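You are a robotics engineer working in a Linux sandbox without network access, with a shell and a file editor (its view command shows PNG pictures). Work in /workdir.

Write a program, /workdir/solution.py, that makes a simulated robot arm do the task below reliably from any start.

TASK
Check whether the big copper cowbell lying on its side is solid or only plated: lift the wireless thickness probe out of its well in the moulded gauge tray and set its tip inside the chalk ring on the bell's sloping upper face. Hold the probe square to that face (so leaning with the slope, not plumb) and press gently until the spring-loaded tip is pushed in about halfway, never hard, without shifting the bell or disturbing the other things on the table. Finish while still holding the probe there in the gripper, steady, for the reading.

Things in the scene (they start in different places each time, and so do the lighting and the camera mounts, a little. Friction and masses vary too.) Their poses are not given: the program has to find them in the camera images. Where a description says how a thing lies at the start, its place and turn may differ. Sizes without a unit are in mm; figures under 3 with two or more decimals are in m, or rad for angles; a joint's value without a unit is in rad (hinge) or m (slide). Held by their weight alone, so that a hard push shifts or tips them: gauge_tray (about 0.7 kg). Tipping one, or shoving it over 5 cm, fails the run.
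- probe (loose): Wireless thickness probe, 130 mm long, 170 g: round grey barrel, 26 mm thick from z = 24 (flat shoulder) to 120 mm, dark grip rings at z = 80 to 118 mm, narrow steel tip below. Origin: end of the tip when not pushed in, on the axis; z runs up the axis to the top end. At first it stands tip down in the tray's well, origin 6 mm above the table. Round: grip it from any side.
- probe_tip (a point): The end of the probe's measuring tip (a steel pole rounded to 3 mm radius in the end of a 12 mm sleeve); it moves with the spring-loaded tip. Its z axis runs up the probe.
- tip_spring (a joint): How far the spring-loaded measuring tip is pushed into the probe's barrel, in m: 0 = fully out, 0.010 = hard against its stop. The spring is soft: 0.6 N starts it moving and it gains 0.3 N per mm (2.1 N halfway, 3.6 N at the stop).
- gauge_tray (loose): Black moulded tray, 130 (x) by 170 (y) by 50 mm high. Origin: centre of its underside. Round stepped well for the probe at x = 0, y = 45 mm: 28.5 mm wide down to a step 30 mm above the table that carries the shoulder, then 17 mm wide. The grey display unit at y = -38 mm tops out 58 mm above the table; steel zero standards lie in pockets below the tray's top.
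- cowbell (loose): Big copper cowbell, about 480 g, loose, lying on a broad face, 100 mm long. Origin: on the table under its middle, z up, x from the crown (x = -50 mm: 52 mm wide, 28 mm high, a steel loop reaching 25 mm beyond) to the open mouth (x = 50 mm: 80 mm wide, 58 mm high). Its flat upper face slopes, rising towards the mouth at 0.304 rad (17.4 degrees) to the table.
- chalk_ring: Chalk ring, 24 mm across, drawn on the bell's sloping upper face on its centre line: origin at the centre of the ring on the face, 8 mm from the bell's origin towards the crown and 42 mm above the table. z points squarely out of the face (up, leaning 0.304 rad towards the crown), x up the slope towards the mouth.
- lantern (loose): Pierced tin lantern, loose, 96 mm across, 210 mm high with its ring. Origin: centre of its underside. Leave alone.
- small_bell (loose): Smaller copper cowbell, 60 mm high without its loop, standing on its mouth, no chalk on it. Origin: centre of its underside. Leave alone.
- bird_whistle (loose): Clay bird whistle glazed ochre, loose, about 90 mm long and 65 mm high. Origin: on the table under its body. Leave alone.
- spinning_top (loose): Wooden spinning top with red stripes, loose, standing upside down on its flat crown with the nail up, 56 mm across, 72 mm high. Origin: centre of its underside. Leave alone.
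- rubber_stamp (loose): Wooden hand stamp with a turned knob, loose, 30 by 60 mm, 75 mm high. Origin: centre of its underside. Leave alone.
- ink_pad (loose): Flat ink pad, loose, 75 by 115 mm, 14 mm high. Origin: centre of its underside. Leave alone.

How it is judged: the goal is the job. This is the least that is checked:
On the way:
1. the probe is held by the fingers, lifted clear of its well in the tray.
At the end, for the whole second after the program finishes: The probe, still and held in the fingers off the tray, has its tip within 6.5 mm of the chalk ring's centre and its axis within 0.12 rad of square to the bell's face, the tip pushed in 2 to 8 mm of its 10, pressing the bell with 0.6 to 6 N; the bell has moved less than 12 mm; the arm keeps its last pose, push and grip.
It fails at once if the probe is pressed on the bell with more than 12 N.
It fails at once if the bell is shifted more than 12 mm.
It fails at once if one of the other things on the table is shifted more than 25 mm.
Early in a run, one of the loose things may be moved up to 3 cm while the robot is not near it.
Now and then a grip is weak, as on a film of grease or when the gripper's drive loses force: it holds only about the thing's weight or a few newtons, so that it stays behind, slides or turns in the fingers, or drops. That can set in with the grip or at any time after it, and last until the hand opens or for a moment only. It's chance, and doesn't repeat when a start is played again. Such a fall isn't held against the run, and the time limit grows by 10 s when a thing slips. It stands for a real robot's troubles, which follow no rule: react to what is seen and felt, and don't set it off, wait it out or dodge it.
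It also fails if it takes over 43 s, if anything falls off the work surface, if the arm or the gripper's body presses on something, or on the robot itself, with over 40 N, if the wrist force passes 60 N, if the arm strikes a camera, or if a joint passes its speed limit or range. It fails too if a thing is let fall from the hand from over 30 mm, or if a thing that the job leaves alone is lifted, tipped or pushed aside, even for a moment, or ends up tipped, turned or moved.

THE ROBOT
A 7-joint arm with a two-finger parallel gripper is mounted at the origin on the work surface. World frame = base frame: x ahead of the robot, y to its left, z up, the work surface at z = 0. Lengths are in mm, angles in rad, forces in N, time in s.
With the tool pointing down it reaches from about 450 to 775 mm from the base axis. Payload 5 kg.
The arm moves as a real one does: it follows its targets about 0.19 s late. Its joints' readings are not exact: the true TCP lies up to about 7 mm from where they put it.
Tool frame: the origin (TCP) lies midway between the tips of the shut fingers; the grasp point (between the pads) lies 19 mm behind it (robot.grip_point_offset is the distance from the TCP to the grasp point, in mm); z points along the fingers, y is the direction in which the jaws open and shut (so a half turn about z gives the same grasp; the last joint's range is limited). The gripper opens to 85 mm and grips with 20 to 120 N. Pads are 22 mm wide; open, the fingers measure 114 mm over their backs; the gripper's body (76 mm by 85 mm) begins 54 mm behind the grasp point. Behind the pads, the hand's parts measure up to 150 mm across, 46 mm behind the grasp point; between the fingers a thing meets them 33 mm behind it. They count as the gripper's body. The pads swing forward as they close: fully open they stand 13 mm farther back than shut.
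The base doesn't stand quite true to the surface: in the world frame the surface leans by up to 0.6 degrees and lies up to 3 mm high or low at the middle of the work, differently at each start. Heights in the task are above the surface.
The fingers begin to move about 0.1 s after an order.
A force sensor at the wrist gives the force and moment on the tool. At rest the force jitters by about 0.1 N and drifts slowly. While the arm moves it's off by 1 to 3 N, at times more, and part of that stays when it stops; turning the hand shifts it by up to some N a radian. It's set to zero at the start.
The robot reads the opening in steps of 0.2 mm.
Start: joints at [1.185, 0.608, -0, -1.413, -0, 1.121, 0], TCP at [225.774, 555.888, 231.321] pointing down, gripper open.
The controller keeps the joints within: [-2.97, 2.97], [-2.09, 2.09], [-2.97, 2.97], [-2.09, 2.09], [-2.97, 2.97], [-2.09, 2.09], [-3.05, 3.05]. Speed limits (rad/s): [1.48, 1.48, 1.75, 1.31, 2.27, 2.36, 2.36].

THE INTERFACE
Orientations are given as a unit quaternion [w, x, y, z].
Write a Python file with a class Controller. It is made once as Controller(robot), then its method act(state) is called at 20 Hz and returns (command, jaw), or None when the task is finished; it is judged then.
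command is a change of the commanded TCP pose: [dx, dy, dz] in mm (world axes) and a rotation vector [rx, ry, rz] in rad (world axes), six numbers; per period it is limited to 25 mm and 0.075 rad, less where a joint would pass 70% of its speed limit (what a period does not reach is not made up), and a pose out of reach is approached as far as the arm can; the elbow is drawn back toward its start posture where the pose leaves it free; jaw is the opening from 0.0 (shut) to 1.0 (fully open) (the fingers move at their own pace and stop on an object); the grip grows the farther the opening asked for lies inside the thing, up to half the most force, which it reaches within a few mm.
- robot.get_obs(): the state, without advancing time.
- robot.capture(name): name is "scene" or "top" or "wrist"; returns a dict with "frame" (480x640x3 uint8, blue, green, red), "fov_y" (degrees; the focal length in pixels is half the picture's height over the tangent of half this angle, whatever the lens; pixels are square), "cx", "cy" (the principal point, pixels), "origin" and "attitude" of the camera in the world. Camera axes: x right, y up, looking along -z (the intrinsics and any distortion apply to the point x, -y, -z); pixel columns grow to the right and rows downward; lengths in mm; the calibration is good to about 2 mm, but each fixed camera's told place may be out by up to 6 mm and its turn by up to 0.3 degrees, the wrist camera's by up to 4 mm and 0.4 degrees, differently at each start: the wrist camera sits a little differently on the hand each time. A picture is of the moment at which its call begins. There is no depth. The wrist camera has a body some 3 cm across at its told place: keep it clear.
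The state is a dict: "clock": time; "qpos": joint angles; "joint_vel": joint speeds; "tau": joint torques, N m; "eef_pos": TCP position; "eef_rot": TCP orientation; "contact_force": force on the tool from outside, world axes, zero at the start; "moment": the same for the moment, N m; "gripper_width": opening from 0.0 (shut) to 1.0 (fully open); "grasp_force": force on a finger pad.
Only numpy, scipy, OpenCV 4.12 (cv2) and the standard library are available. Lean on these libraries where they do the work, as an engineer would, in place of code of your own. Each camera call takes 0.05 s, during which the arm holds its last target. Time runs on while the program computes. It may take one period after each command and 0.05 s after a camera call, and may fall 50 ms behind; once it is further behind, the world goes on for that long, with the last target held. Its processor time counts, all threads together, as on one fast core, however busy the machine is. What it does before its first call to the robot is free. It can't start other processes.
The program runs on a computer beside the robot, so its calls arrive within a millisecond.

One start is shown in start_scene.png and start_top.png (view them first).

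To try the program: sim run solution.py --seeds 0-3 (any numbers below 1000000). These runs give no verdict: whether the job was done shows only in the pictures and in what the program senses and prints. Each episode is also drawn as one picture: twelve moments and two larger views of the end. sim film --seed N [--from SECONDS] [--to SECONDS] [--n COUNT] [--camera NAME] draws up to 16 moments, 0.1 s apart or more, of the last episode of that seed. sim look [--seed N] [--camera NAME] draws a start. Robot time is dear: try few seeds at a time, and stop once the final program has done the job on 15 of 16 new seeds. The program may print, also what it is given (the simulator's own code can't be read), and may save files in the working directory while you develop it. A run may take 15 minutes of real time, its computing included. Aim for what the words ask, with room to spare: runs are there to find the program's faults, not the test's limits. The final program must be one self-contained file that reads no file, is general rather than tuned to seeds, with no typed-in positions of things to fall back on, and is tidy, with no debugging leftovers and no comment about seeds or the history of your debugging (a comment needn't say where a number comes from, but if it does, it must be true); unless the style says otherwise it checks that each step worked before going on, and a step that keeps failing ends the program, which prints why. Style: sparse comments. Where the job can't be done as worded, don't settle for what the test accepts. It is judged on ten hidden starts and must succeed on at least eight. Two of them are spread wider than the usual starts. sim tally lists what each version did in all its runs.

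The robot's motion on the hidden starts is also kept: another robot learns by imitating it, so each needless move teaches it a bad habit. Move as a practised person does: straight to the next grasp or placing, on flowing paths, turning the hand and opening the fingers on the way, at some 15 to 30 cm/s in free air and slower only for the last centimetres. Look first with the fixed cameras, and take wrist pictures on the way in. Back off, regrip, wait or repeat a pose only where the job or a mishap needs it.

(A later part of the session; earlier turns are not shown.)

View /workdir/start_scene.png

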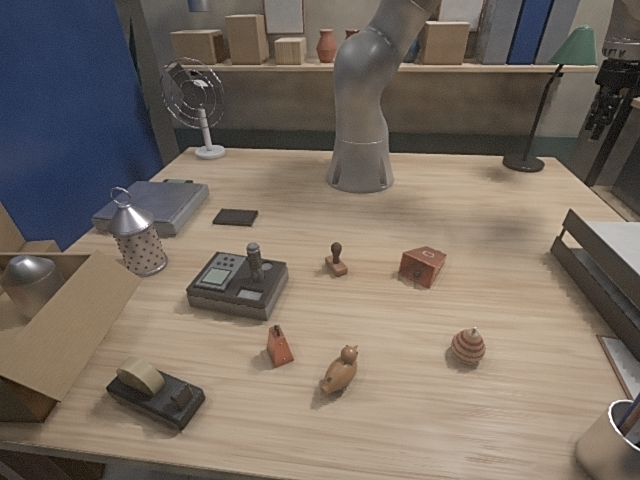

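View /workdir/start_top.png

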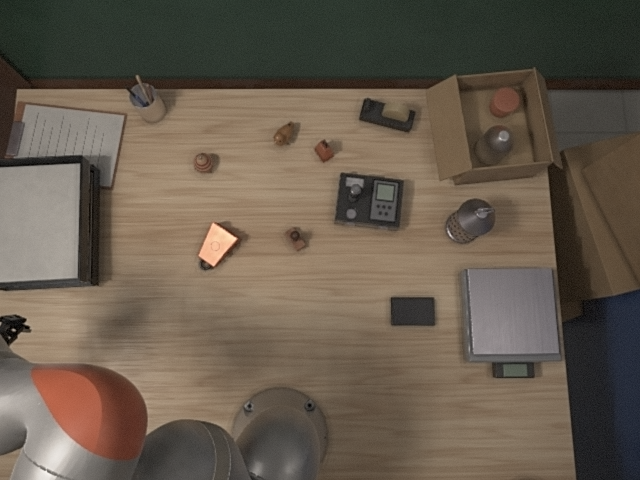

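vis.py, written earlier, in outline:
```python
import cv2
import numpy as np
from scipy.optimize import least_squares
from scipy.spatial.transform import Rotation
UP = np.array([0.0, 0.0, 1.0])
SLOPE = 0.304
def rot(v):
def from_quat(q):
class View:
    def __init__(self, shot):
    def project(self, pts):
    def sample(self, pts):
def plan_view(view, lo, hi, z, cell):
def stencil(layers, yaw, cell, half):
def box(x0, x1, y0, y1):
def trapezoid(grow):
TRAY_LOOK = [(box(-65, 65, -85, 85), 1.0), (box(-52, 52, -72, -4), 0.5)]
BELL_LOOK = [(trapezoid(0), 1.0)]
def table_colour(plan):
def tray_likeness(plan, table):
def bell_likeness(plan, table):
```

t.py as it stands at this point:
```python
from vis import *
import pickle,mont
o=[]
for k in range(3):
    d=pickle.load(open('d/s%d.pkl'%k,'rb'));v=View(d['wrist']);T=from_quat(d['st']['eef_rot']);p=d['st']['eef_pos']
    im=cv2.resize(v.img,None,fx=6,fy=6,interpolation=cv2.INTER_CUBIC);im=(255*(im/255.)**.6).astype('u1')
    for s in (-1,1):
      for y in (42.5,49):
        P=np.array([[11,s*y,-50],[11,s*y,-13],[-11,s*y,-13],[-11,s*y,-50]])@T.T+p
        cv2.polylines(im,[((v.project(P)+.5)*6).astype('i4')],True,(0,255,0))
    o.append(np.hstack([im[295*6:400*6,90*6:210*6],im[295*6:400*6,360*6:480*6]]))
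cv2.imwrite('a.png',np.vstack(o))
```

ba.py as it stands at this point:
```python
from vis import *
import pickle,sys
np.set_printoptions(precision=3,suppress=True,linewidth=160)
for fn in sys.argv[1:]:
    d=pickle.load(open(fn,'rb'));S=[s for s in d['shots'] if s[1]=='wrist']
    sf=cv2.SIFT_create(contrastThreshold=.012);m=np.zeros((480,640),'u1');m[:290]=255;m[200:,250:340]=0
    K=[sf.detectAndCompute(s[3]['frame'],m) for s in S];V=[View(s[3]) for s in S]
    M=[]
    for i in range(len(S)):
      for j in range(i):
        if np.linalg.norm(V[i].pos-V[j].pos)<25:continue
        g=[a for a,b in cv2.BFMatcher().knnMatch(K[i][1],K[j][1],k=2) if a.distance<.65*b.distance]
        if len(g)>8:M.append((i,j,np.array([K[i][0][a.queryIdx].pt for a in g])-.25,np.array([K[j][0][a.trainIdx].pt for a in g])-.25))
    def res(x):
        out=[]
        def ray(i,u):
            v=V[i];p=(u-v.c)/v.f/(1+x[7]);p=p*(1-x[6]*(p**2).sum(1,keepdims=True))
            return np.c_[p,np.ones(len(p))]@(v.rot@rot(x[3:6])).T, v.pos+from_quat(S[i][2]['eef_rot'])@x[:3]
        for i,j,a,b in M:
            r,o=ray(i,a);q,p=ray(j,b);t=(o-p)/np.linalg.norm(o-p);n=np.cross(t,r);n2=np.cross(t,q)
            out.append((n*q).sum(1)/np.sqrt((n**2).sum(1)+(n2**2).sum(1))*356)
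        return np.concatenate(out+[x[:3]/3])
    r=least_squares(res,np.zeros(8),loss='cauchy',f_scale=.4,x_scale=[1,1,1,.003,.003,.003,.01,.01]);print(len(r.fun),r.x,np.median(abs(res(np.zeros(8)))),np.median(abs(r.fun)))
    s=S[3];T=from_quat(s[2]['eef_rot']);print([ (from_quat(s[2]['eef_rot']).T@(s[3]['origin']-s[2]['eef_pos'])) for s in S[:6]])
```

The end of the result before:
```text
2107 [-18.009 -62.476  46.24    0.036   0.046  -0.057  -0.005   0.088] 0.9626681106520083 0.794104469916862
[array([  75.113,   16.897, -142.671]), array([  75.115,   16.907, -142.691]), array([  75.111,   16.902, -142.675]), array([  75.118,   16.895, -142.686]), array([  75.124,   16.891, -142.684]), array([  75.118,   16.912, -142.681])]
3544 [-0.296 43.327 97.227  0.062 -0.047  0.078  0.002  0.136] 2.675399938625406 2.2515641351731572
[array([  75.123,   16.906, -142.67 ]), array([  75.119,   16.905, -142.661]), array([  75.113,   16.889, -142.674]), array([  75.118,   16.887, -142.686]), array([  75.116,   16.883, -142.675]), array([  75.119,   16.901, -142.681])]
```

```bash
cd /workdir; python3 - <<'E'
s=open('ba.py').read()
s=s.replace("    M=[]\n","""    M=[]
    L=d['log'];tt=np.array([l['clock'] for l in L]);PP=np.array([l['eef_pos'] for l in L]);Q=[from_quat(l['eef_rot']) for l in L]
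    vel=[];om=[]
    for s in S:
        k=int(np.clip(np.argmin(abs(tt-s[2]['clock'])),1,len(L)-2));dt=tt[k]-tt[k-1]
        om.append(Rotation.from_matrix(Q[k]@Q[k-1].T).as_rotvec()/dt);vel.append((PP[k]-PP[k-1])/dt+np.cross(om[-1],s[3]['origin']-PP[k]))
""").replace("(v.rot@rot(x[3:6])).T, v.pos+","(rot(-om[i]*x[8])@v.rot@rot(x[3:6])).T, v.pos-vel[i]*x[8]+").replace("zeros(8)","zeros(9)").replace(".01,.01]",".01,.01,.01]").replace("x[:3]/3","x[:3]*10")
s=s.replace("        if len(g)>8:","        g=[a for a in g if np.hypot(*(np.array(K[i][0][a.queryIdx].pt)-K[j][0][a.trainIdx].pt))>3]\n        if len(g)>8:")
s=s[:s.index("    s=S[3]")]+"""    k=0
    for i,j,a,b in M: print(i,j,len(a),'%.2f'%np.median(abs(r.fun[k:k+len(a)])),end=' | ');k+=len(a)
"""
s=s.replace("return np.concatenate(out+[x[:3]*10])","return np.concatenate(out+[x[:3]*.05]*200)")
open('ba.py','w').write(s)
E
python3 ba.py d/e574_566.pkl d/e522_518.pkl
```

```text
2702 [-0.324 -1.238 -0.974 -0.001  0.014 -0.008  0.003 -0.002  0.001] 0.5353019259031673 0.4363061269258162
2 0 11 7.33 | 2 1 16 1.03 | 4 3 14 3.37 | 5 2 9 23.75 | 5 4 26 0.79 | 6 2 10 37.59 | 6 4 12 17.00 | 6 5 76 0.51 | 7 4 15 24.91 | 7 5 47 0.54 | 7 6 123 0.27 | 8 5 57 0.77 | 8 6 70 0.44 | 9 5 14 2.54 | 9 6 19 1.56 | 9 7 26 1.55 | 9 8 39 0.88 | 10 4 11 7.47 | 10 5 15 1.07 | 10 6 28 1.60 | 10 7 27 1.03 | 10 8 52 0.87 | 11 5 19 1.43 | 11 6 35 1.16 | 11 7 60 0.72 | 11 8 88 0.72 | 12 4 12 9.23 | 12 5 56 0.63 | 12 8 103 0.42 | 12 9 26 2.51 | 12 10 32 0.92 | 12 11 55 1.01 | 13 4 9 8.30 | 13 5 45 0.49 | 13 7 75 0.33 | 13 8 47 0.47 | 13 9 15 51.15 | 13 10 11 0.94 | 13 11 34 0.84 | 14 5 13 0.62 | 14 6 24 0.87 | 14 7 11 15.25 | 14 8 13 1.19 | 14 11 11 16.61 | 14 12 16 0.66 | 14 13 20 0.23 | 15 9 9 43.46 | 16 9 9 146.21 | 16 14 9 29.07 | 16 15 31 1.55 | 17 9 9 76.21 | 17 15 20 2.28 | 18 9 13 65.57 | 18 14 11 60.38 | 18 15 13 2.63 | 18 16 73 0.43 | 18 17 84 0.81 | 19 14 14 16.97 | 19 15 12 6.35 | 19 16 48 0.54 | 19 17 41 1.22 | 20 16 35 0.91 | 20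 17 21 0.94 | 20 18 53 0.92 | 20 19 50 0.66 | 4140 [-1.319  0.921  0.181  0.07  -0.005  0.015 -0.02   0.157  0.004] 1.4703234641222886 1.1751039385858508
2 0 17 15.91 | 2 1 10 7.14 | 3 0 19 17.44 | 3 1 11 47.15 | 4 0 18 35.62 | 4 1 18 38.29 | 5 0 15 72.97 | 5 1 23 35.32 | 5 2 25 47.17 | 5 4 13 1.67 | 6 0 15 74.26 | 6 2 14 28.40 | 6 5 37 1.20 | 7 0 17 101.12 | 7 1 13 137.16 | 7 2 12 97.64 | 7 5 35 1.57 | 7 6 119 0.27 | 8 0 37 113.26 | 8 1 18 47.42 | 8 2 14 113.34 | 8 5 21 1.77 | 8 6 93 0.49 | 9 0 26 91.96 | 9 1 21 79.97 | 9 2 19 123.95 | 9 6 33 1.59 | 9 7 40 0.56 | 9 8 56 0.48 | 10 0 32 78.86 | 10 1 21 83.48 | 10 2 14 112.12 | 10 5 12 40.36 | 10 6 34 0.87 | 10 7 41 0.39 | 10 8 62 0.36 | 11 0 35 113.80 | 11 1 31 89.46 | 11 2 24 117.54 | 11 5 18 15.55 | 11 6 48 0.63 | 11 7 67 0.39 | 11 8 81 0.39 | 12 0 23 79.15 | 12 1 9 87.83 | 12 2 13 98.95 | 12 5 33 0.82 | 12 8 114 0.57 | 12 9 39 1.25 | 12 10 49 1.49 | 12 11 68 0.54 | 13 0 14 64.15 | 13 1 13 128.47 | 13 2 15 104.02 | 13 5 40 0.59 | 13 7 86 0.33 | 13 8 70 0.58 | 13 9 36 1.20 | 13 10 31 1.23 | 13 11 47 0.98 | 13 12 118 0.29 | 14 0 13 41.55 | 14 1 25 50.65 | 14 2 20 44.75 | 14 4 13 2.51 | 14 5 47 0.47 | 14 6 17 0.70 | 14 7 19 0.19 | 14 8 18 1.38 | 14 9 13 4.82 | 14 10 33 7.10 | 14 11 22 3.43 | 14 12 30 0.83 | 14 13 30 0.63 | 15 0 17 78.41 | 15 1 32 46.03 | 15 2 10 20.55 | 15 3 9 2.43 | 15 4 12 6.15 | 15 5 12 1.08 | 15 6 11 7.86 | 15 7 11 20.44 | 15 9 10 27.14 | 15 10 19 40.71 | 15 11 20 53.30 | 15 12 11 7.63 | 15 14 16 0.50 | 16 0 17 50.94 | 16 1 13 85.34 | 16 3 14 3.55 | 16 10 17 37.37 | 16 11 12 45.85 | 16 13 12 14.94 | 17 0 23 73.64 | 17 1 21 75.12 | 17 2 12 17.06 | 17 4 9 68.55 | 17 9 9 53.69 | 17 10 15 28.05 | 17 13 9 8.45 | 17 16 72 0.43 | 18 0 23 39.44 | 18 1 23 66.90 | 18 2 11 60.13 | 18 9 9 62.03 | 18 10 18 60.73 | 18 11 13 52.76 | 18 13 15 24.99 | 18 15 9 1.31 | 18 16 38 0.82 | 18 17 69 0.48 | 19 0 24 56.99 | 19 1 18 70.16 | 19 2 9 69.53 | 19 9 10 58.89 | 19 11 13 45.71 | 19 13 10 51.93 | 19 16 31 3.25 | 19 17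 53 0.88 | 20 0 38 80.46 | 20 1 27 76.42 | 20 10 12 60.78 | 20 12 15 95.90 | 20 15 10 3.19 | 20 16 13 3.27 | 20 17 23 1.75 | 20 18 54 1.23 | 20 19 60 0.91 |
```

```bash
cd /workdir; cat > fit.py <<'E'
from vis import *

def unit(v):
    return v / np.linalg.norm(v, axis=-1, keepdims=True)

def segment(a, b, n):
    a, b = np.array(a, float), np.array(b, float)
    return np.hstack([a + np.linspace(0.1, 0.9, n)[:, None] * (b - a), np.tile(unit(b - a), (n, 1))])

def arc(radius, z, angles):
    c, s, o = np.cos(angles), np.sin(angles), np.ones_like(angles)
    return np.c_[radius * c, radius * s, z * o, -s, c, 0 * o]

def step(p):
    return np.linalg.norm(np.roll(p, -2, 1) - np.roll(p, 2, 1), axis=2)

def line(p):
    return p - (np.roll(p, -5, 1) + np.roll(p, 5, 1)) / 2

def dark_line(p):
    return -line(p).sum(2)

def chalk_line(p):
    d = line(p)
    return (d[..., 0] - 0.6 * d[..., 2]) * 3

def fit(view, parts, place, x, sigma, reaches, prior=None):
    """parts: (points with tangents, response); place(x) -> rotation, origin."""
    model = np.vstack([m for m, _ in parts])
    ends = np.cumsum([0] + [len(m) for m, _ in parts])
    prior = x if prior is None else prior
    sigma = np.asarray(sigma, float)
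    def pixels(x, pts=model[:, :3]):
        r, t = place(x)
        return view.project(pts @ r.T + t)
    for reach in reaches:
        uv = pixels(x)
        along = unit(pixels(x, model[:, :3] + 0.2 * model[:, 3:]) - uv)
        normal = along[:, ::-1] * [1, -1]
        offs = np.arange(-reach - 3, reach + 3.1, 0.5)
        grid = uv[:, None] + offs[:, None] * normal[:, None]
        profile = sum(view.at(grid + k * along[:, None]) for k in (-1, 0, 1)) / 3
        resp = np.vstack([kind(profile[a:b]) for (_, kind), a, b in zip(parts, ends, ends[1:])])
        k = 6 + np.argmax((resp * (1 - 0.4 * (offs / reach) ** 2))[:, 6:-6], axis=1)
        lo, top, hi = (resp[np.arange(len(k)), k + d] for d in (-1, 0, 1))
        shift = offs[k] + 0.25 * np.clip((hi - lo) / np.maximum(2 * top - lo - hi, 1e-3), -1, 1)
        inside = (uv > 4).all(1) & (uv < np.array(view.img.shape[1::-1]) - 5).all(1)
        weight = np.clip((top - 4) / 12, 0, 1) * inside * (top >= np.maximum(lo, hi))
        def misfit(x):
            return ((pixels(x) - uv) * normal).sum(1) - shift
        scale = max(0.5, reach / 4)
        def residual(x):
            e = misfit(x) / scale
            return np.r_[weight * np.sign(e) * np.sqrt(np.log1p(e**2)), (x - prior) / sigma]
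        x = least_squares(residual, x, x_scale=sigma, method="lm", max_nfev=60, ftol=1e-3).x
    good = (np.abs(misfit(x)) < 1.0) & (weight > 0.3)
    fit.dbg=(uv+shift[:,None]*normal,pixels(x),misfit(x),weight,ends)
    return x, [good[a:b].mean() for a, b in zip(ends, ends[1:])]

def _at(self, uv):
    return cv2.remap(self.img, uv.astype(np.float32), None, cv2.INTER_LINEAR, borderMode=cv2.BORDER_REPLICATE).astype(np.float32)
View.at=_at
def on_table(x):
    return rot(UP * x[3]), x[:3]
def outline(corners, n):
    return [segment(a, b, n) for a, b in zip(corners, np.roll(corners, -1, 0))]
def draw(view,z=4,pad=25):
    a,b,m,w,e=fit.dbg;im=cv2.resize(view.img,None,fx=z,fy=z,interpolation=cv2.INTER_CUBIC);im=(255*(im/255.)**.8).astype('u1')
    for p,q,ww in zip(a,b,w):
        if ww>.3:cv2.circle(im,tuple(((p+.5)*z).astype(int)),2,(0,0,255),-1)
        cv2.circle(im,tuple(((q+.5)*z).astype(int)),1,(0,255,0),-1)
    c=((b.min(0)+b.max(0))/2*z);return cv2.getRectSubPix(im,(640,760),tuple(c))
def report():
    a,b,m,w,e=fit.dbg
    return np.array([np.median(m[i:j][w[i:j]>.3]) if (w[i:j]>.3).any() else np.nan for i,j in zip(e,e[1:])])
E
cat > t.py <<'E'
from fit import *
import pickle,mont
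np.set_printoptions(precision=2,suppress=True,linewidth=160)
o=[]
for fn,ids,ids2 in (('d/e574_566.pkl',range(4,15),range(15,20)),('d/e522_518.pkl',range(5,15),range(15,21))):
  d=pickle.load(open(fn,'rb'));S=[s for s in d['shots'] if s[1]=='wrist']
  for i in ids:
    v=View(S[i][3]);a=d['a']
    a=search(v,TRAY_LOOK,tray_likeness,50,120,a[:2]-40,a[:2]+40,a[2]+np.radians(np.arange(-10,11,2)),2)[1]
    x=np.r_[a[:2],0,a[2]];r,t=on_table(x);c=(v.pos-t)@r
    E=outline(np.c_[box(-65,65,-85,85),[50]*4],14);far=[c[1]>-85,c[0]<65,c[1]<85,c[0]>-65]
    x,q=fit(v,[(e,step) for e,f in zip(E,far)],on_table,x,[10,10,10,.1],(8,4,2))
    print(i,x,np.array(q),report(),far)
    if i in(7,12):
      X,Y=np.meshgrid(np.arange(-80,80,.25),np.arange(95,-95,-.25));r,t=on_table(x)
      o.append(v.sample(np.dstack([X,Y,X*0+58])@r.T+t).astype('u1'))
  for i in ids2:
    v=View(S[i][3]);a=d['b']
    x=np.r_[a[:2],0,a[2]]
    E=outline(np.array([(-50,-26,28.8),(50,-40,60.2),(50,40,60.2),(-50,26,28.8)]),14)
    F=rot([0,-SLOPE,0]);A=arc(11,0,np.linspace(0,6.28,30));A=np.c_[A[:,:3]@F.T+[-8,0,42],A[:,3:]@F.T]
    x,q=fit(v,[(e,step) for e in E]+[(A,chalk_line)],on_table,x,[10,10,10,.1],(12,8,4,2))
    print(i,x,np.array(q),report())
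    if i in(17,19):o.append(draw(v))
cv2.imwrite('a.png',mont.mont(o,4))
E
python3 t.py
```

View /workdir/a.png

```text
4 [567.51 139.12   7.36  -0.5 ] [0.86 0.43 0.93 1.  ] [-0.23  0.58 -0.14  0.17] [np.True_, np.True_, np.False_, np.False_]
5 [568.6  140.61   8.51  -0.5 ] [0.93 0.86 0.93 0.43] [-0.18  0.19 -0.08  0.87] [np.True_, np.True_, np.False_, np.True_]
6 [567.71 141.89   8.4   -0.5 ] [1.   0.79 0.71 0.93] [ 0.07 -0.16  0.04 -0.25] [np.True_, np.False_, np.False_, np.True_]
7 [568.15 141.75   8.87  -0.5 ] [0.71 0.5  0.93 0.5 ] [ 0.04  0.15 -0.02 -0.29] [np.True_, np.False_, np.False_, np.True_]
8 [571.31 141.04   9.59  -0.53] [0.57 0.43 0.36 0.14] [-0.07  0.02 -0.05  0.59] [np.True_, np.False_, np.False_, np.True_]
9 [568.04 140.53   3.78  -0.5 ] [0.57 1.   1.   0.43] [-0.03 -0.   -0.03  0.35] [np.True_, np.False_, np.False_, np.True_]
10 [567.31 131.24   2.4   -0.5 ] [0.57 0.79 0.   0.14] [-0.02  0.05   nan -0.05] [np.True_, np.False_, np.False_, np.True_]
11 [561.44 129.88  -1.99  -0.5 ] [0.71 1.   0.   0.43] [-0.02 -0.04   nan  0.27] [np.True_, np.False_, np.False_, np.True_]
12 [571.77 139.68   9.02  -0.5 ] [1.   1.   0.86 0.07] [-0.03  0.02  0.01  0.61] [np.True_, np.False_, np.False_, np.True_]
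13 [573.06 140.89  11.16  -0.5 ] [1.   0.93 0.36 0.21] [-0.06  0.05 -0.07  0.74] [np.True_, np.False_, np.False_, np.True_]
14 [577.15 140.76  18.16  -0.5 ] [0.71 0.86 0.   0.64] [ 0.04 -0.     nan  0.06] [np.True_, np.False_, np.True_, np.True_]
15 [ 567.55 -161.39   15.34    0.31] [0.86 0.29 0.93 0.21 0.5 ] [-0.1   0.57 -0.13  0.91  0.22]
16 [ 564.06 -165.1     6.02    0.31] [0.86 0.86 0.93 0.43 0.13] [-0.02 -0.01 -0.04  0.11 -0.05]
17 [ 562.7  -165.65    3.37    0.31] [0.86 0.93 1.   0.36 0.07] [ 0.16 -0.01 -0.   -0.06 -0.05]
18 [ 563.66 -165.33    3.8     0.3 ] [0.79 0.71 0.57 0.07 0.1 ] [-0.01 -0.04  0.14 -1.05 -0.39]
19 [ 564.2  -165.45    6.05    0.31] [0.5  0.93 1.   0.14 0.1 ] [ 0.01  0.08 -0.03  0.58 -0.88]
5 [ 525.8  -274.99    0.32    0.44] [0.   0.   0.93 0.86] [  nan   nan -0.03  0.01] [np.True_, np.False_, np.False_, np.True_]
6 [ 531.83 -275.85    7.94    0.43] [0.   0.43 0.86 0.86] [  nan  0.04  0.   -0.  ] [np.True_, np.True_, np.True_, np.True_]
7 [ 531.27 -275.63    6.66    0.43] [0.14 0.36 0.86 0.93] [-0.44  0.18 -0.05  0.17] [np.True_, np.True_, np.True_, np.True_]
8 [ 531.56 -276.04    7.      0.43] [0.   0.36 0.64 0.86] [-1.97  0.   -0.06  0.03] [np.True_, np.True_, np.True_, np.True_]
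9 [ 526.56 -275.28    1.53    0.43] [0.   0.   0.71 0.93] [ nan  nan 0.01 0.01] [np.True_, np.True_, np.True_, np.True_]
10 [ 542.74 -283.9     6.2     0.56] [0.   0.14 0.14 0.14] [ nan 0.01 0.08 0.2 ] [np.True_, np.True_, np.True_, np.True_]
11 [ 537.18 -288.64    7.05    0.43] [0.   0.36 0.14 0.93] [  nan  0.05  0.12 -0.02] [np.True_, np.True_, np.True_, np.True_]
12 [ 531.01 -276.15    7.      0.43] [0.14 0.43 0.79 0.79] [-0.38  0.13 -0.09  0.2 ] [np.True_, np.True_, np.True_, np.True_]
13 [ 531.69 -276.12    8.88    0.43] [0.   0.29 1.   1.  ] [  nan  0.   -0.01 -0.01] [np.True_, np.False_, np.True_, np.True_]
14 [ 527.78 -276.11    4.38    0.44] [0.   0.07 0.57 0.21] [  nan -0.   -0.02  0.01] [np.True_, np.False_, np.False_, np.True_]
15 [510.96 278.05 -18.66  -0.11] [0.29 0.07 0.79 0.5  0.2 ] [-0.21  1.06 -0.04  0.01 -0.25]
16 [525.98 267.49  -7.32  -0.12] [0.29 0.64 0.21 0.93 0.07] [ 0.46 -0.22  0.84 -0.1   0.95]
17 [525.71 267.76  -8.99  -0.14] [0.21 0.64 0.36 0.86 0.1 ] [-0.2   0.06  0.04  0.02 -0.96]
18 [525.42 267.92  -8.36  -0.14] [0.43 0.86 0.86 1.   0.13] [-0.46  0.03 -0.06  0.06 -0.56]
19 [525.24 267.87  -7.57  -0.14] [0.   0.5  0.93 0.86 0.13] [-1.32  0.06 -0.04  0.09  0.75]
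20 [522.96 267.29 -10.36  -0.09] [0.57 0.5  0.36 0.43 0.03] [ 0.4   0.01  0.3  -0.08  1.35]
```

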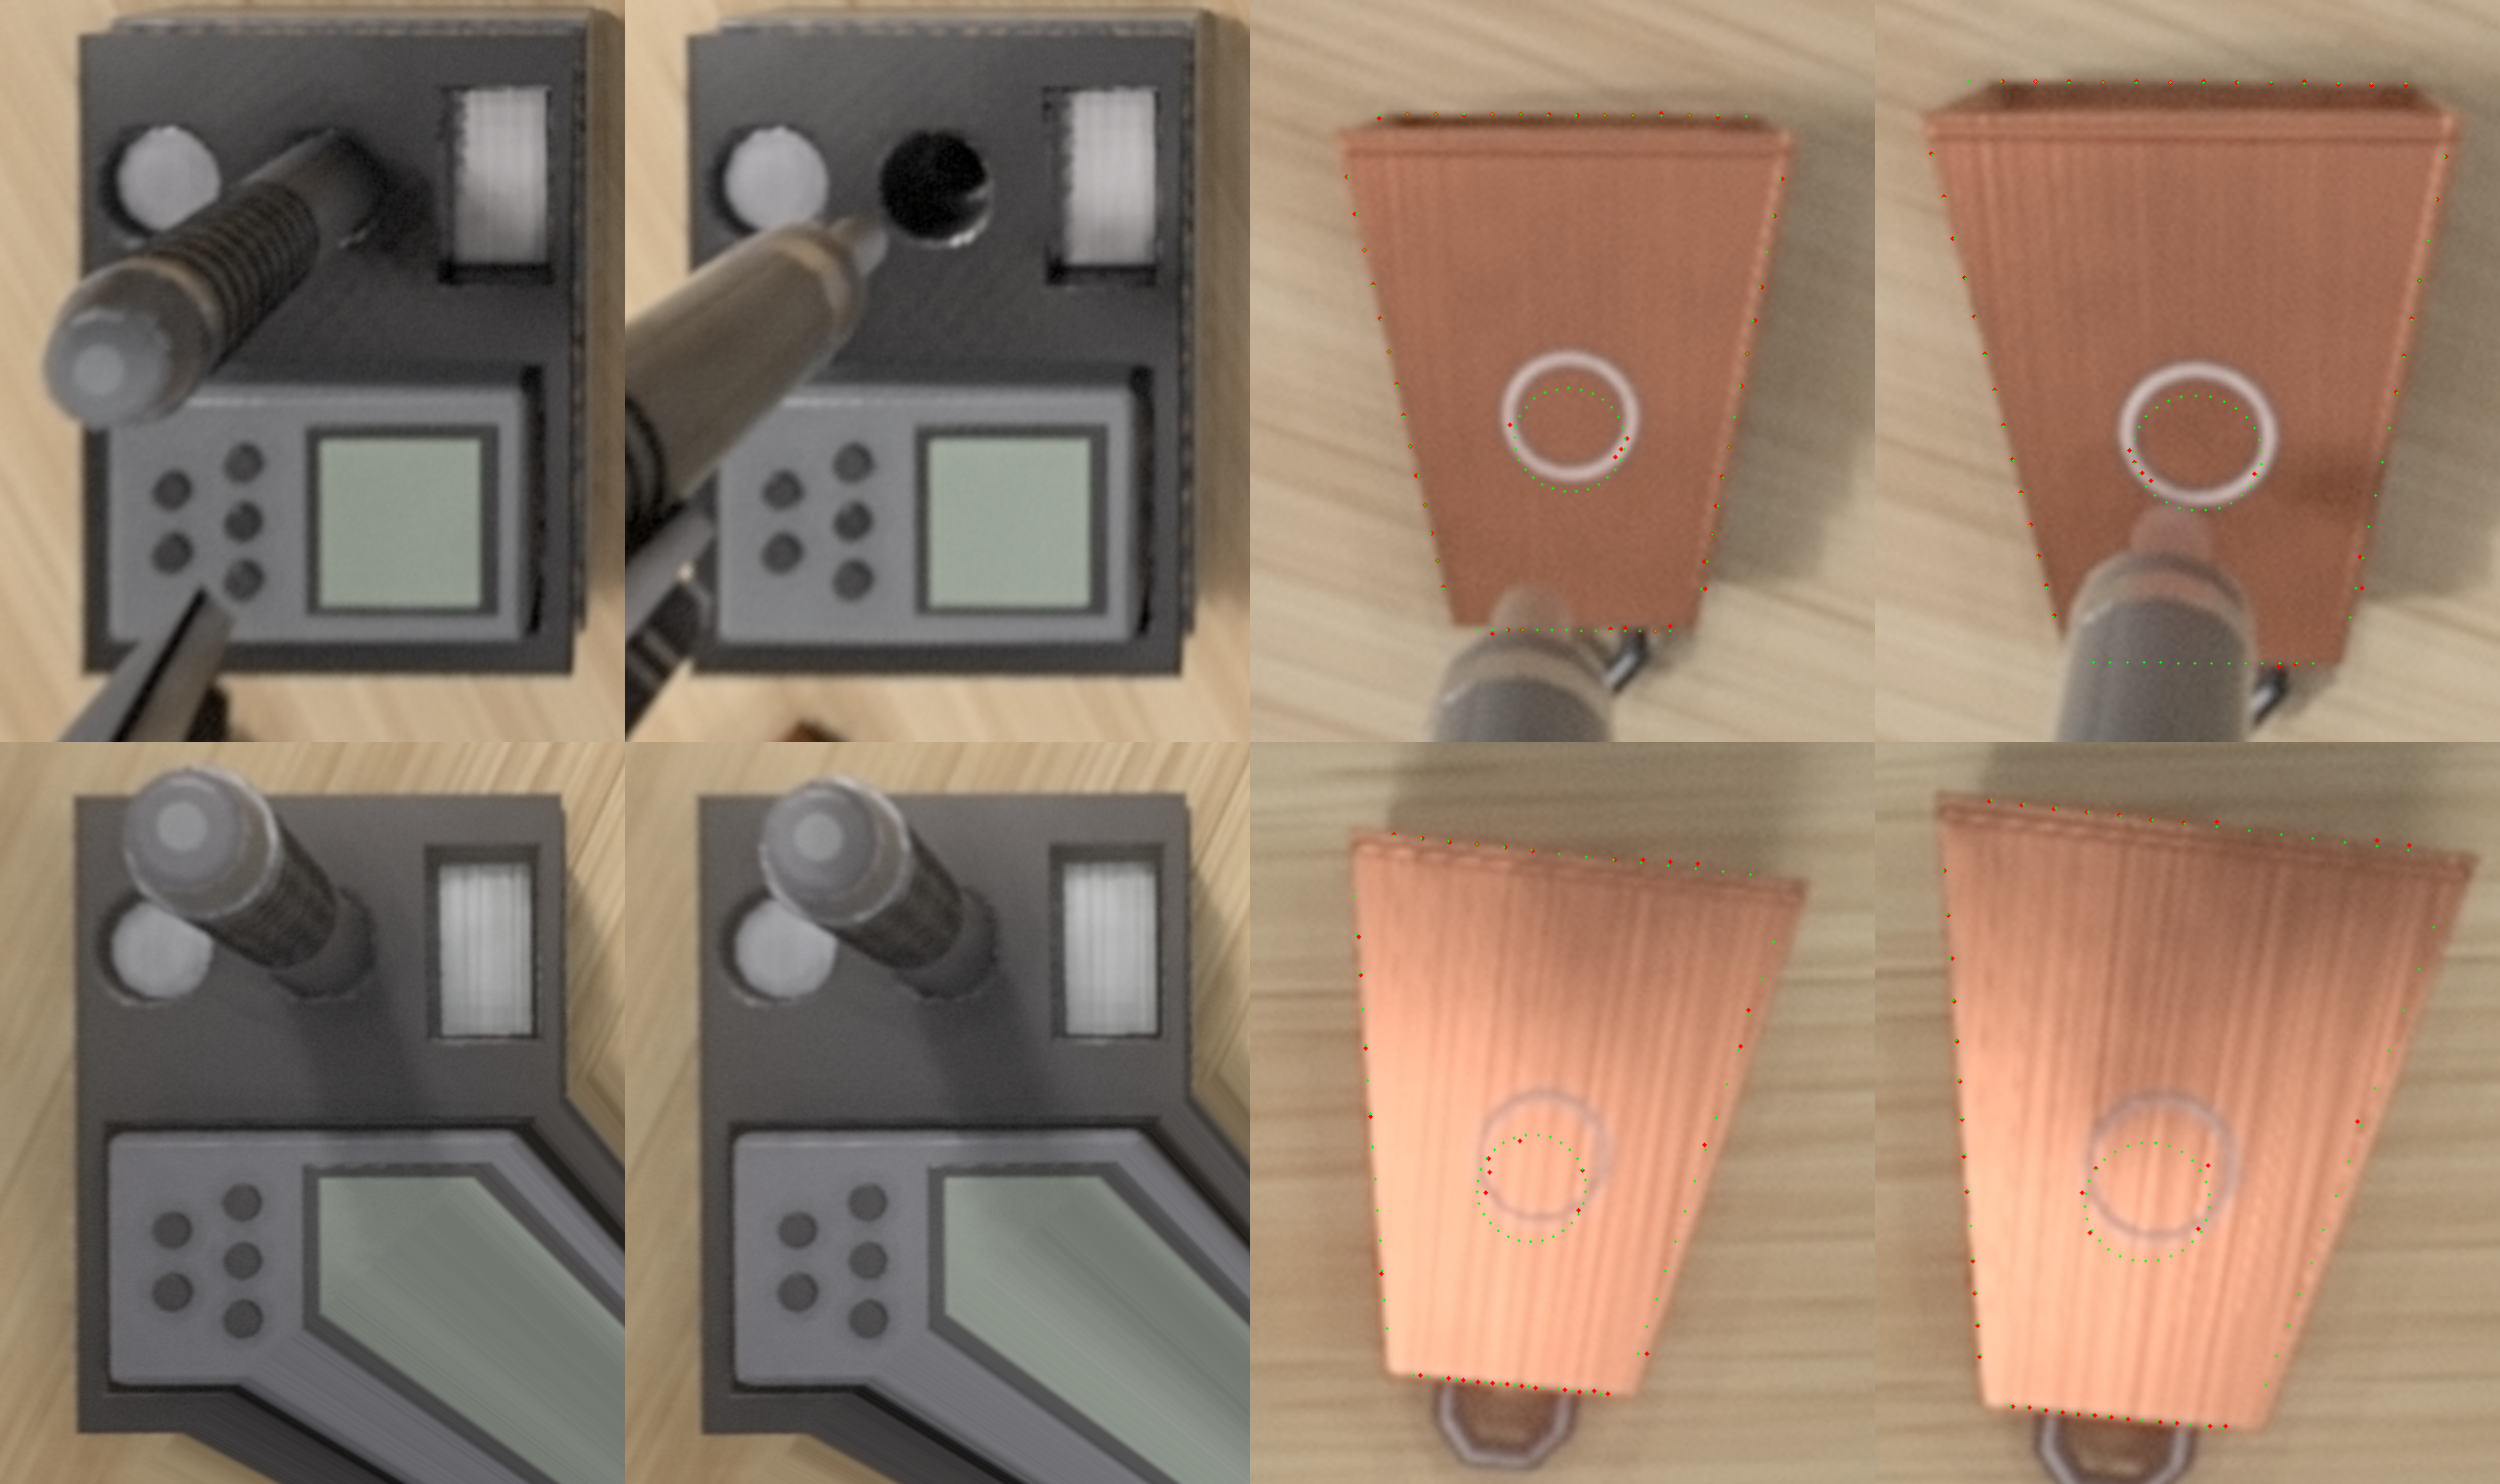

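```bash
cd /workdir; cat > mv.py <<'E'
from fit import *
import pickle,mont
np.set_printoptions(precision=2,suppress=True,linewidth=200)
def move(m,r,t): return np.c_[m[:,:3]@r.T+t,m[:,3:]@r.T]
def mfit(V,model,x,sig,reaches=(4,3,2,2)):
    x=np.array(x,float);x0=x.copy();sig=np.array(sig,float)
    for reach in reaches:
        C=[]
        for i,v in enumerate(V):
            P=model(x,i);fit(v,P,lambda y:(np.eye(3),np.zeros(3)),np.zeros(1),[1],(reach,))
            M=np.vstack([m for m,_ in P]);uv=v.project(M[:,:3]);n=unit(v.project(M[:,:3]+.2*M[:,3:])-uv)[:,::-1]*[1,-1]
            C.append((fit.dbg[0],n,fit.dbg[3]))
        f=lambda x:np.concatenate([w*((v.project(np.vstack([m for m,_ in model(x,i)])[:,:3])-a)*n).sum(1) for i,(v,(a,n,w)) in enumerate(zip(V,C))]+[(x-x0)/sig*.3])
        r=least_squares(f,x,loss='cauchy',f_scale=max(.3,reach/6),x_scale=sig);x=r.x
    print('med',np.median(abs(r.fun[r.fun!=0])))
    return x
def load(fn):
    d=pickle.load(open(fn,'rb'));return d,[s for s in d['shots'] if s[1]=='wrist']
if __name__=='__main__':
  d,S=load('d/e574_566.pkl');V=[View(S[i][3]) for i in (4,5,6,7,8,9,12,13)]
  def tray(x,i):
    r,t=on_table(x);c=(V[i].pos-t)@r
    E=outline(np.c_[box(-65,65,-85,85),[50]*4],14);far=[c[1]>-85,c[0]<65,c[1]<85,c[0]>-65]
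    P=[e for e,f in zip(E,far) if f]+outline(np.c_[box(*x[4:8]),[x[8]]*4],10)
    for b in ((x[9],x[11]+7.5),(x[9],x[11]-7.5),(x[10],x[11]),(x[10],x[11]+15),(x[10],x[11]-15)): P.append(arc(x[12],x[13],np.linspace(0,6,8))+[*b,0,0,0,0])
    if i<5:P.append(arc(x[14],x[15],np.linspace(0,6,12))+[x[16],x[17],0,0,0,0])
    return [(move(p,r,t),step) for p in P]
  x=mfit(V,tray,[568,141.5,8,-.5,2,43,-60,-17,58,-36,-18,-38.5,5,58,4.5,136,0,45],[5,5,5,.1]+[2]*14);print(x)
  o=[]
  for i in(1,4):fit(V[i],tray(x,i),lambda y:(np.eye(3),np.zeros(3)),np.zeros(1),[1],(2,));o.append(draw(V[i],3))
  for fn,ids,x0 in(('d/e574_566.pkl',(14,15,16,17,18,19),[567,-164,2,.31]),('d/e522_518.pkl',(15,16,17,18,19,20),[528,267,-5,-.11])):
    d,S=load(fn);V=[View(S[i][3]) for i in ids]
    def ring(x,i):
        r=rot(UP*x0[3])@rot([0,-SLOPE,0]);return [(move(arc(x[3],0,np.linspace(0,6.1,30)),r,x[:3]),chalk_line)]
    y=mfit(V,ring,[x0[0]-8*np.cos(x0[3]),x0[1]-8*np.sin(x0[3]),42+x0[2],12],[5,5,5,1],(14,10,8,4,2));print(y)
    def bell(x,i):
        r=rot(UP*x[3])@rot([0,-SLOPE,0]);t=x[:3]
        return [(move(arc(x[4],0,np.linspace(0,6.1,30)),r,t),chalk_line)]+[(move(m,r,t),step) for m in [segment((-44,s*x[5],0),(60,s*x[6],0),14) for s in(-1,1)]+[segment((x[7],-25,0),(x[7],25,0),12)]]
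    x=mfit(V,bell,[*y[:3],x0[3],12,26,40,-44],[5,5,5,.1,1,2,2,2],(6,4,3,2,2));print(x)
    for i in(0,2,4):fit(V[i],bell(x,i),lambda y:(np.eye(3),np.zeros(3)),np.zeros(1),[1],(2,));o.append(draw(V[i],4))
  cv2.imwrite('a.png',mont.mont(o,4))
E
python3 mv.py
```

View /workdir/a.png

```text
med 0.17038419897970775
[568.98 141.93   9.77  -0.49   1.19  42.19 -60.6  -17.86  57.47 -36.51 -18.48 -39.32   4.9   56.83   5.99 133.92  -0.79  44.17]
med 0.08981241475562537
[ 559.93 -166.89   50.39   11.91]
med 0.18817091378373585
[ 559.79 -166.76   49.88    0.31   11.92   25.94   40.57  -48.07]
med 0.3054875782218096
[522.72 267.34  42.53  12.34]
med 0.17079789353644034
[522.96 267.65  46.38  -0.15  12.22  26.54  40.59 -47.47]
```

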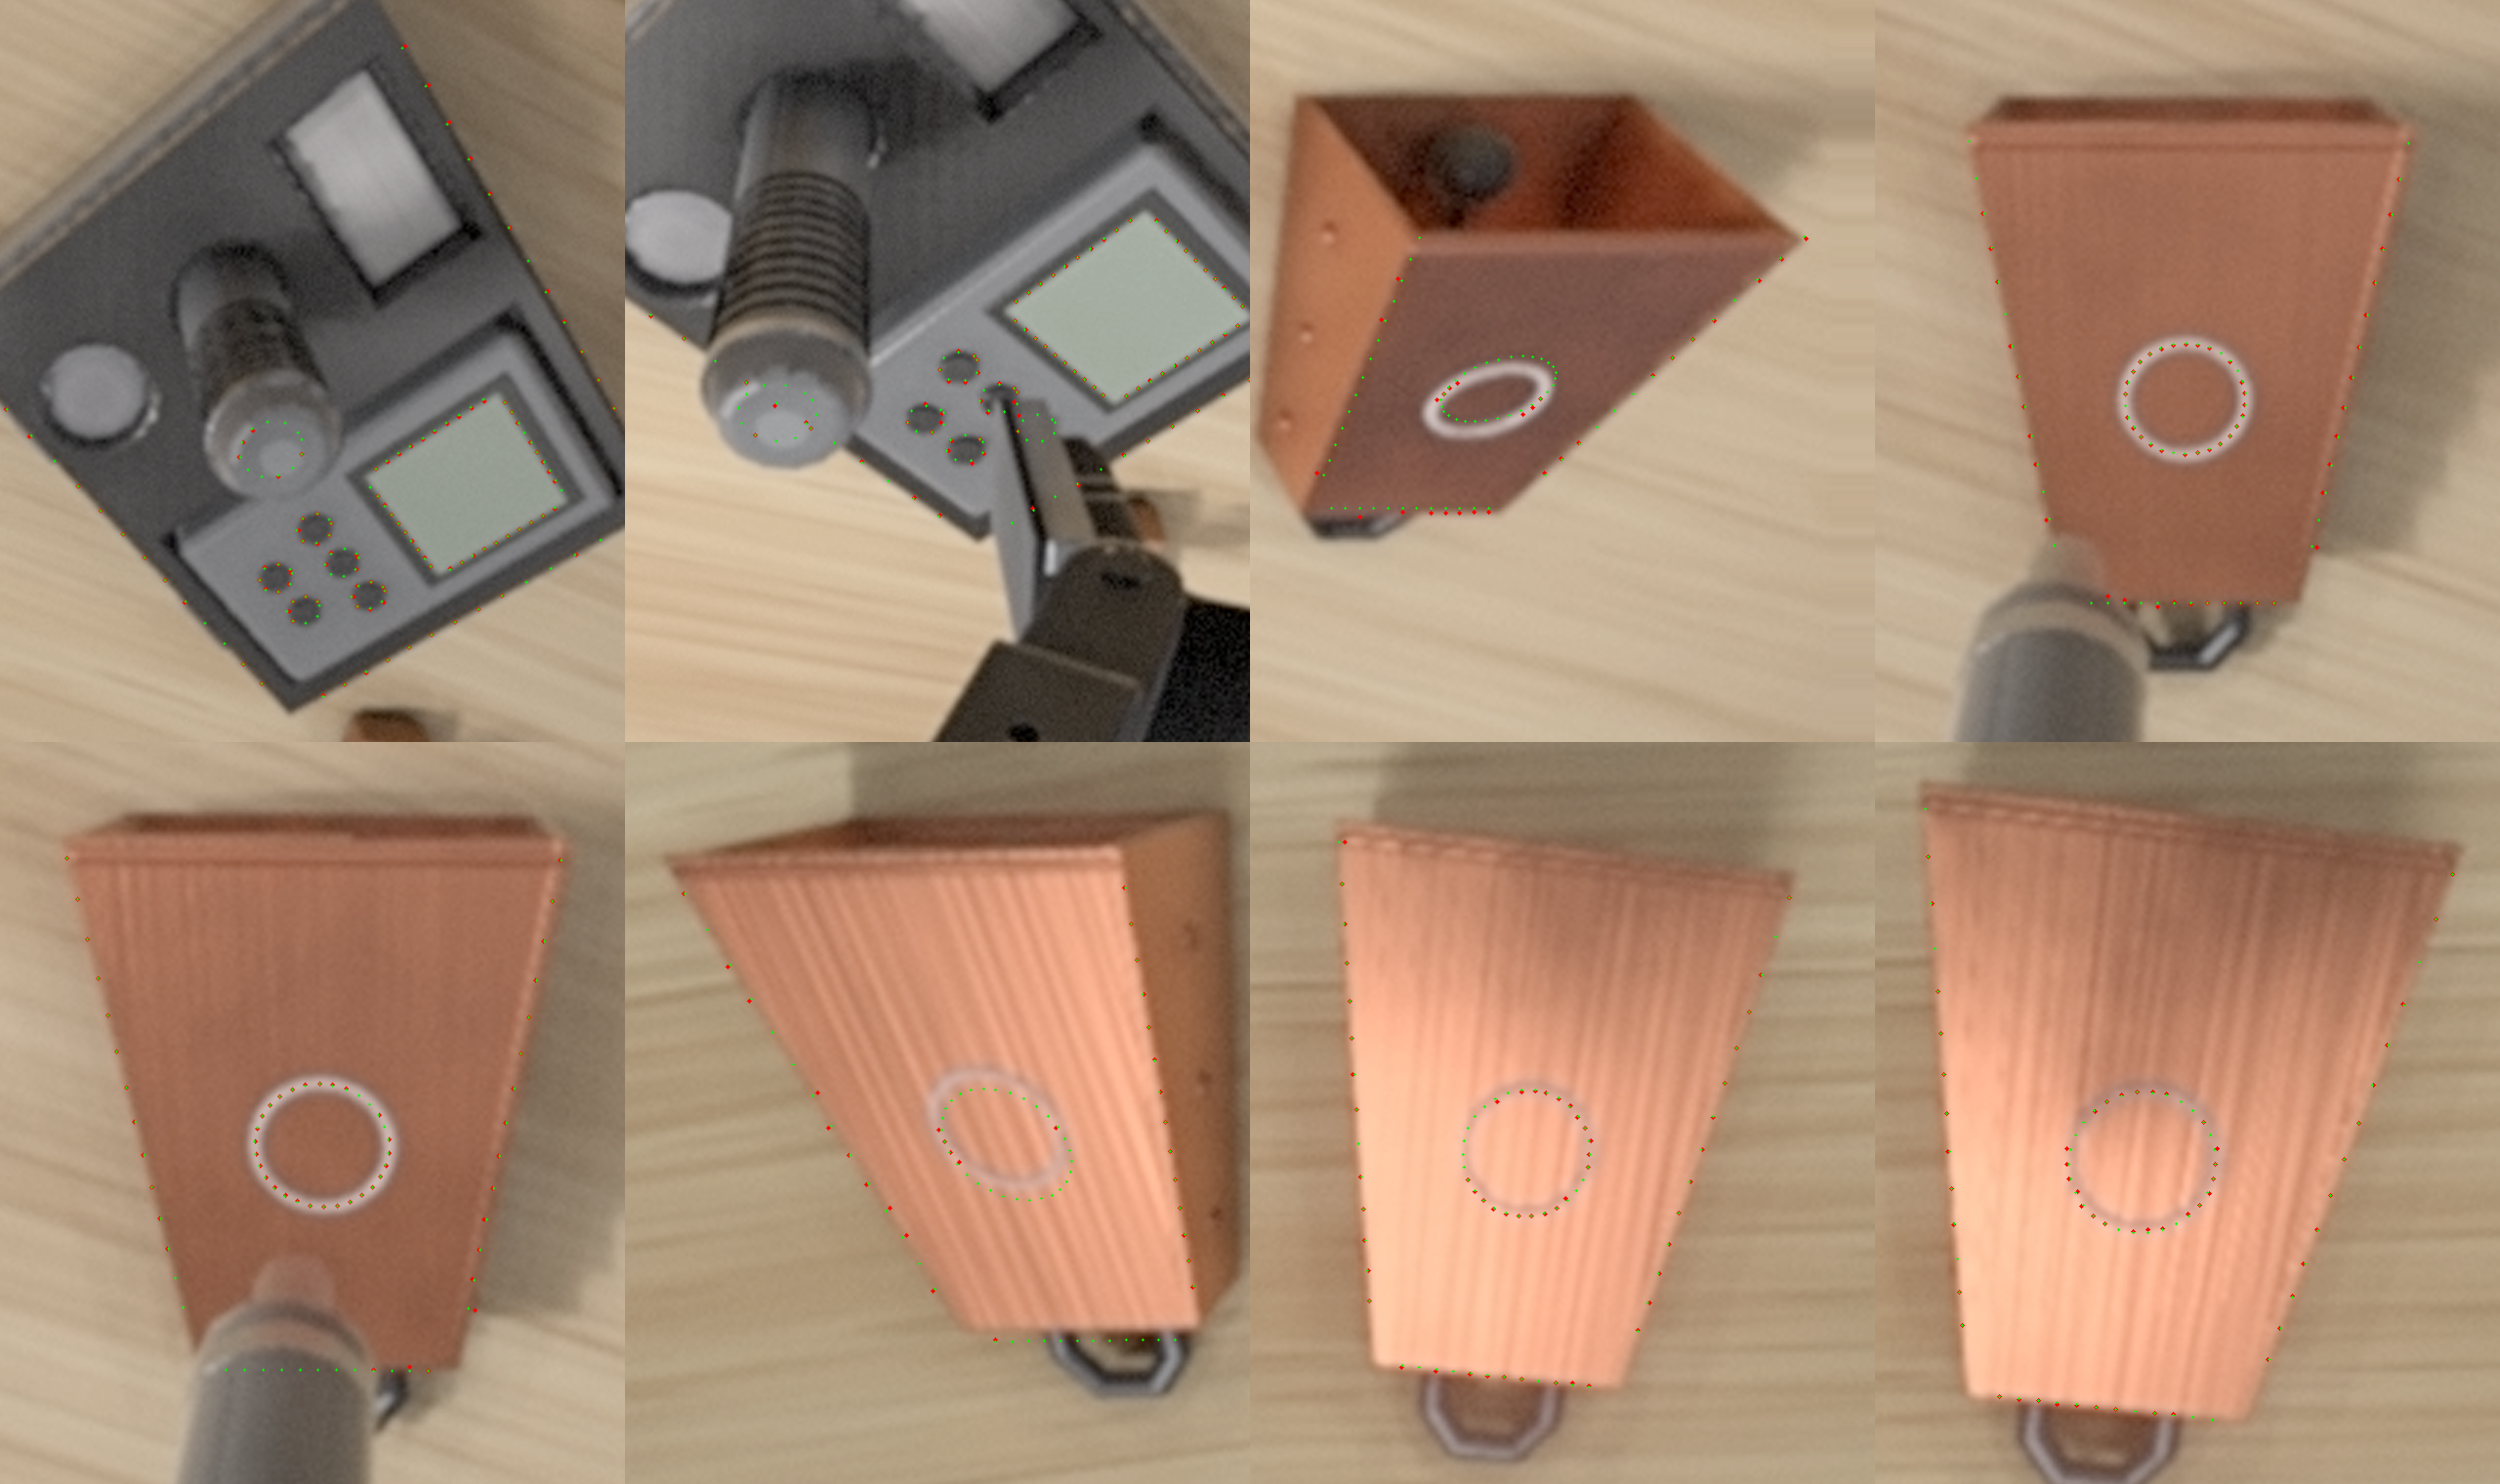

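```bash
cd /workdir; cat > t.py <<'E'
from mv import *
d,S=load('d/e574_566.pkl')
org=np.array([568.98,141.93,9.77])+rot(UP*-.493)@[-.8,44.1,5.5]
def parts(v,r,t,z0,pitch,rr):
    c=(v.pos-t)@r;a=np.arctan2(c[1],c[0])
    return [(move(arc(rr,z0+pitch*k,a+np.linspace(-1,1,9)),r,t),dark_line) for k in range(10)]
o=[]
for i in (8,9,10,15):
    v=View(S[i][3]);r,t=np.eye(3),org
    if i==15:
        T0=from_quat(S[10][2]['eef_rot']);T=from_quat(S[i][2]['eef_rot']);r=T@T0.T;t=S[i][2]['eef_pos']+r@(org-S[10][2]['eef_pos'])
    c=(v.pos-t)@r;a=np.arctan2(c[1],c[0])
    A,Z=np.meshgrid(a+np.linspace(-1.5,1.5,300),np.arange(0,135,.125))
    im=v.sample(np.dstack([13*np.cos(A),13*np.sin(A),Z])@r.T+t);im=(255*(im/255.)**.6).astype('u1')
    for z in range(0,135,5):cv2.putText(im,'-%d'%z,(0,z*8+4),0,.4,(0,255,0))
    o.append(im)
cv2.imwrite('a.png',np.hstack(o))
E
python3 t.py
```

View /workdir/a.png

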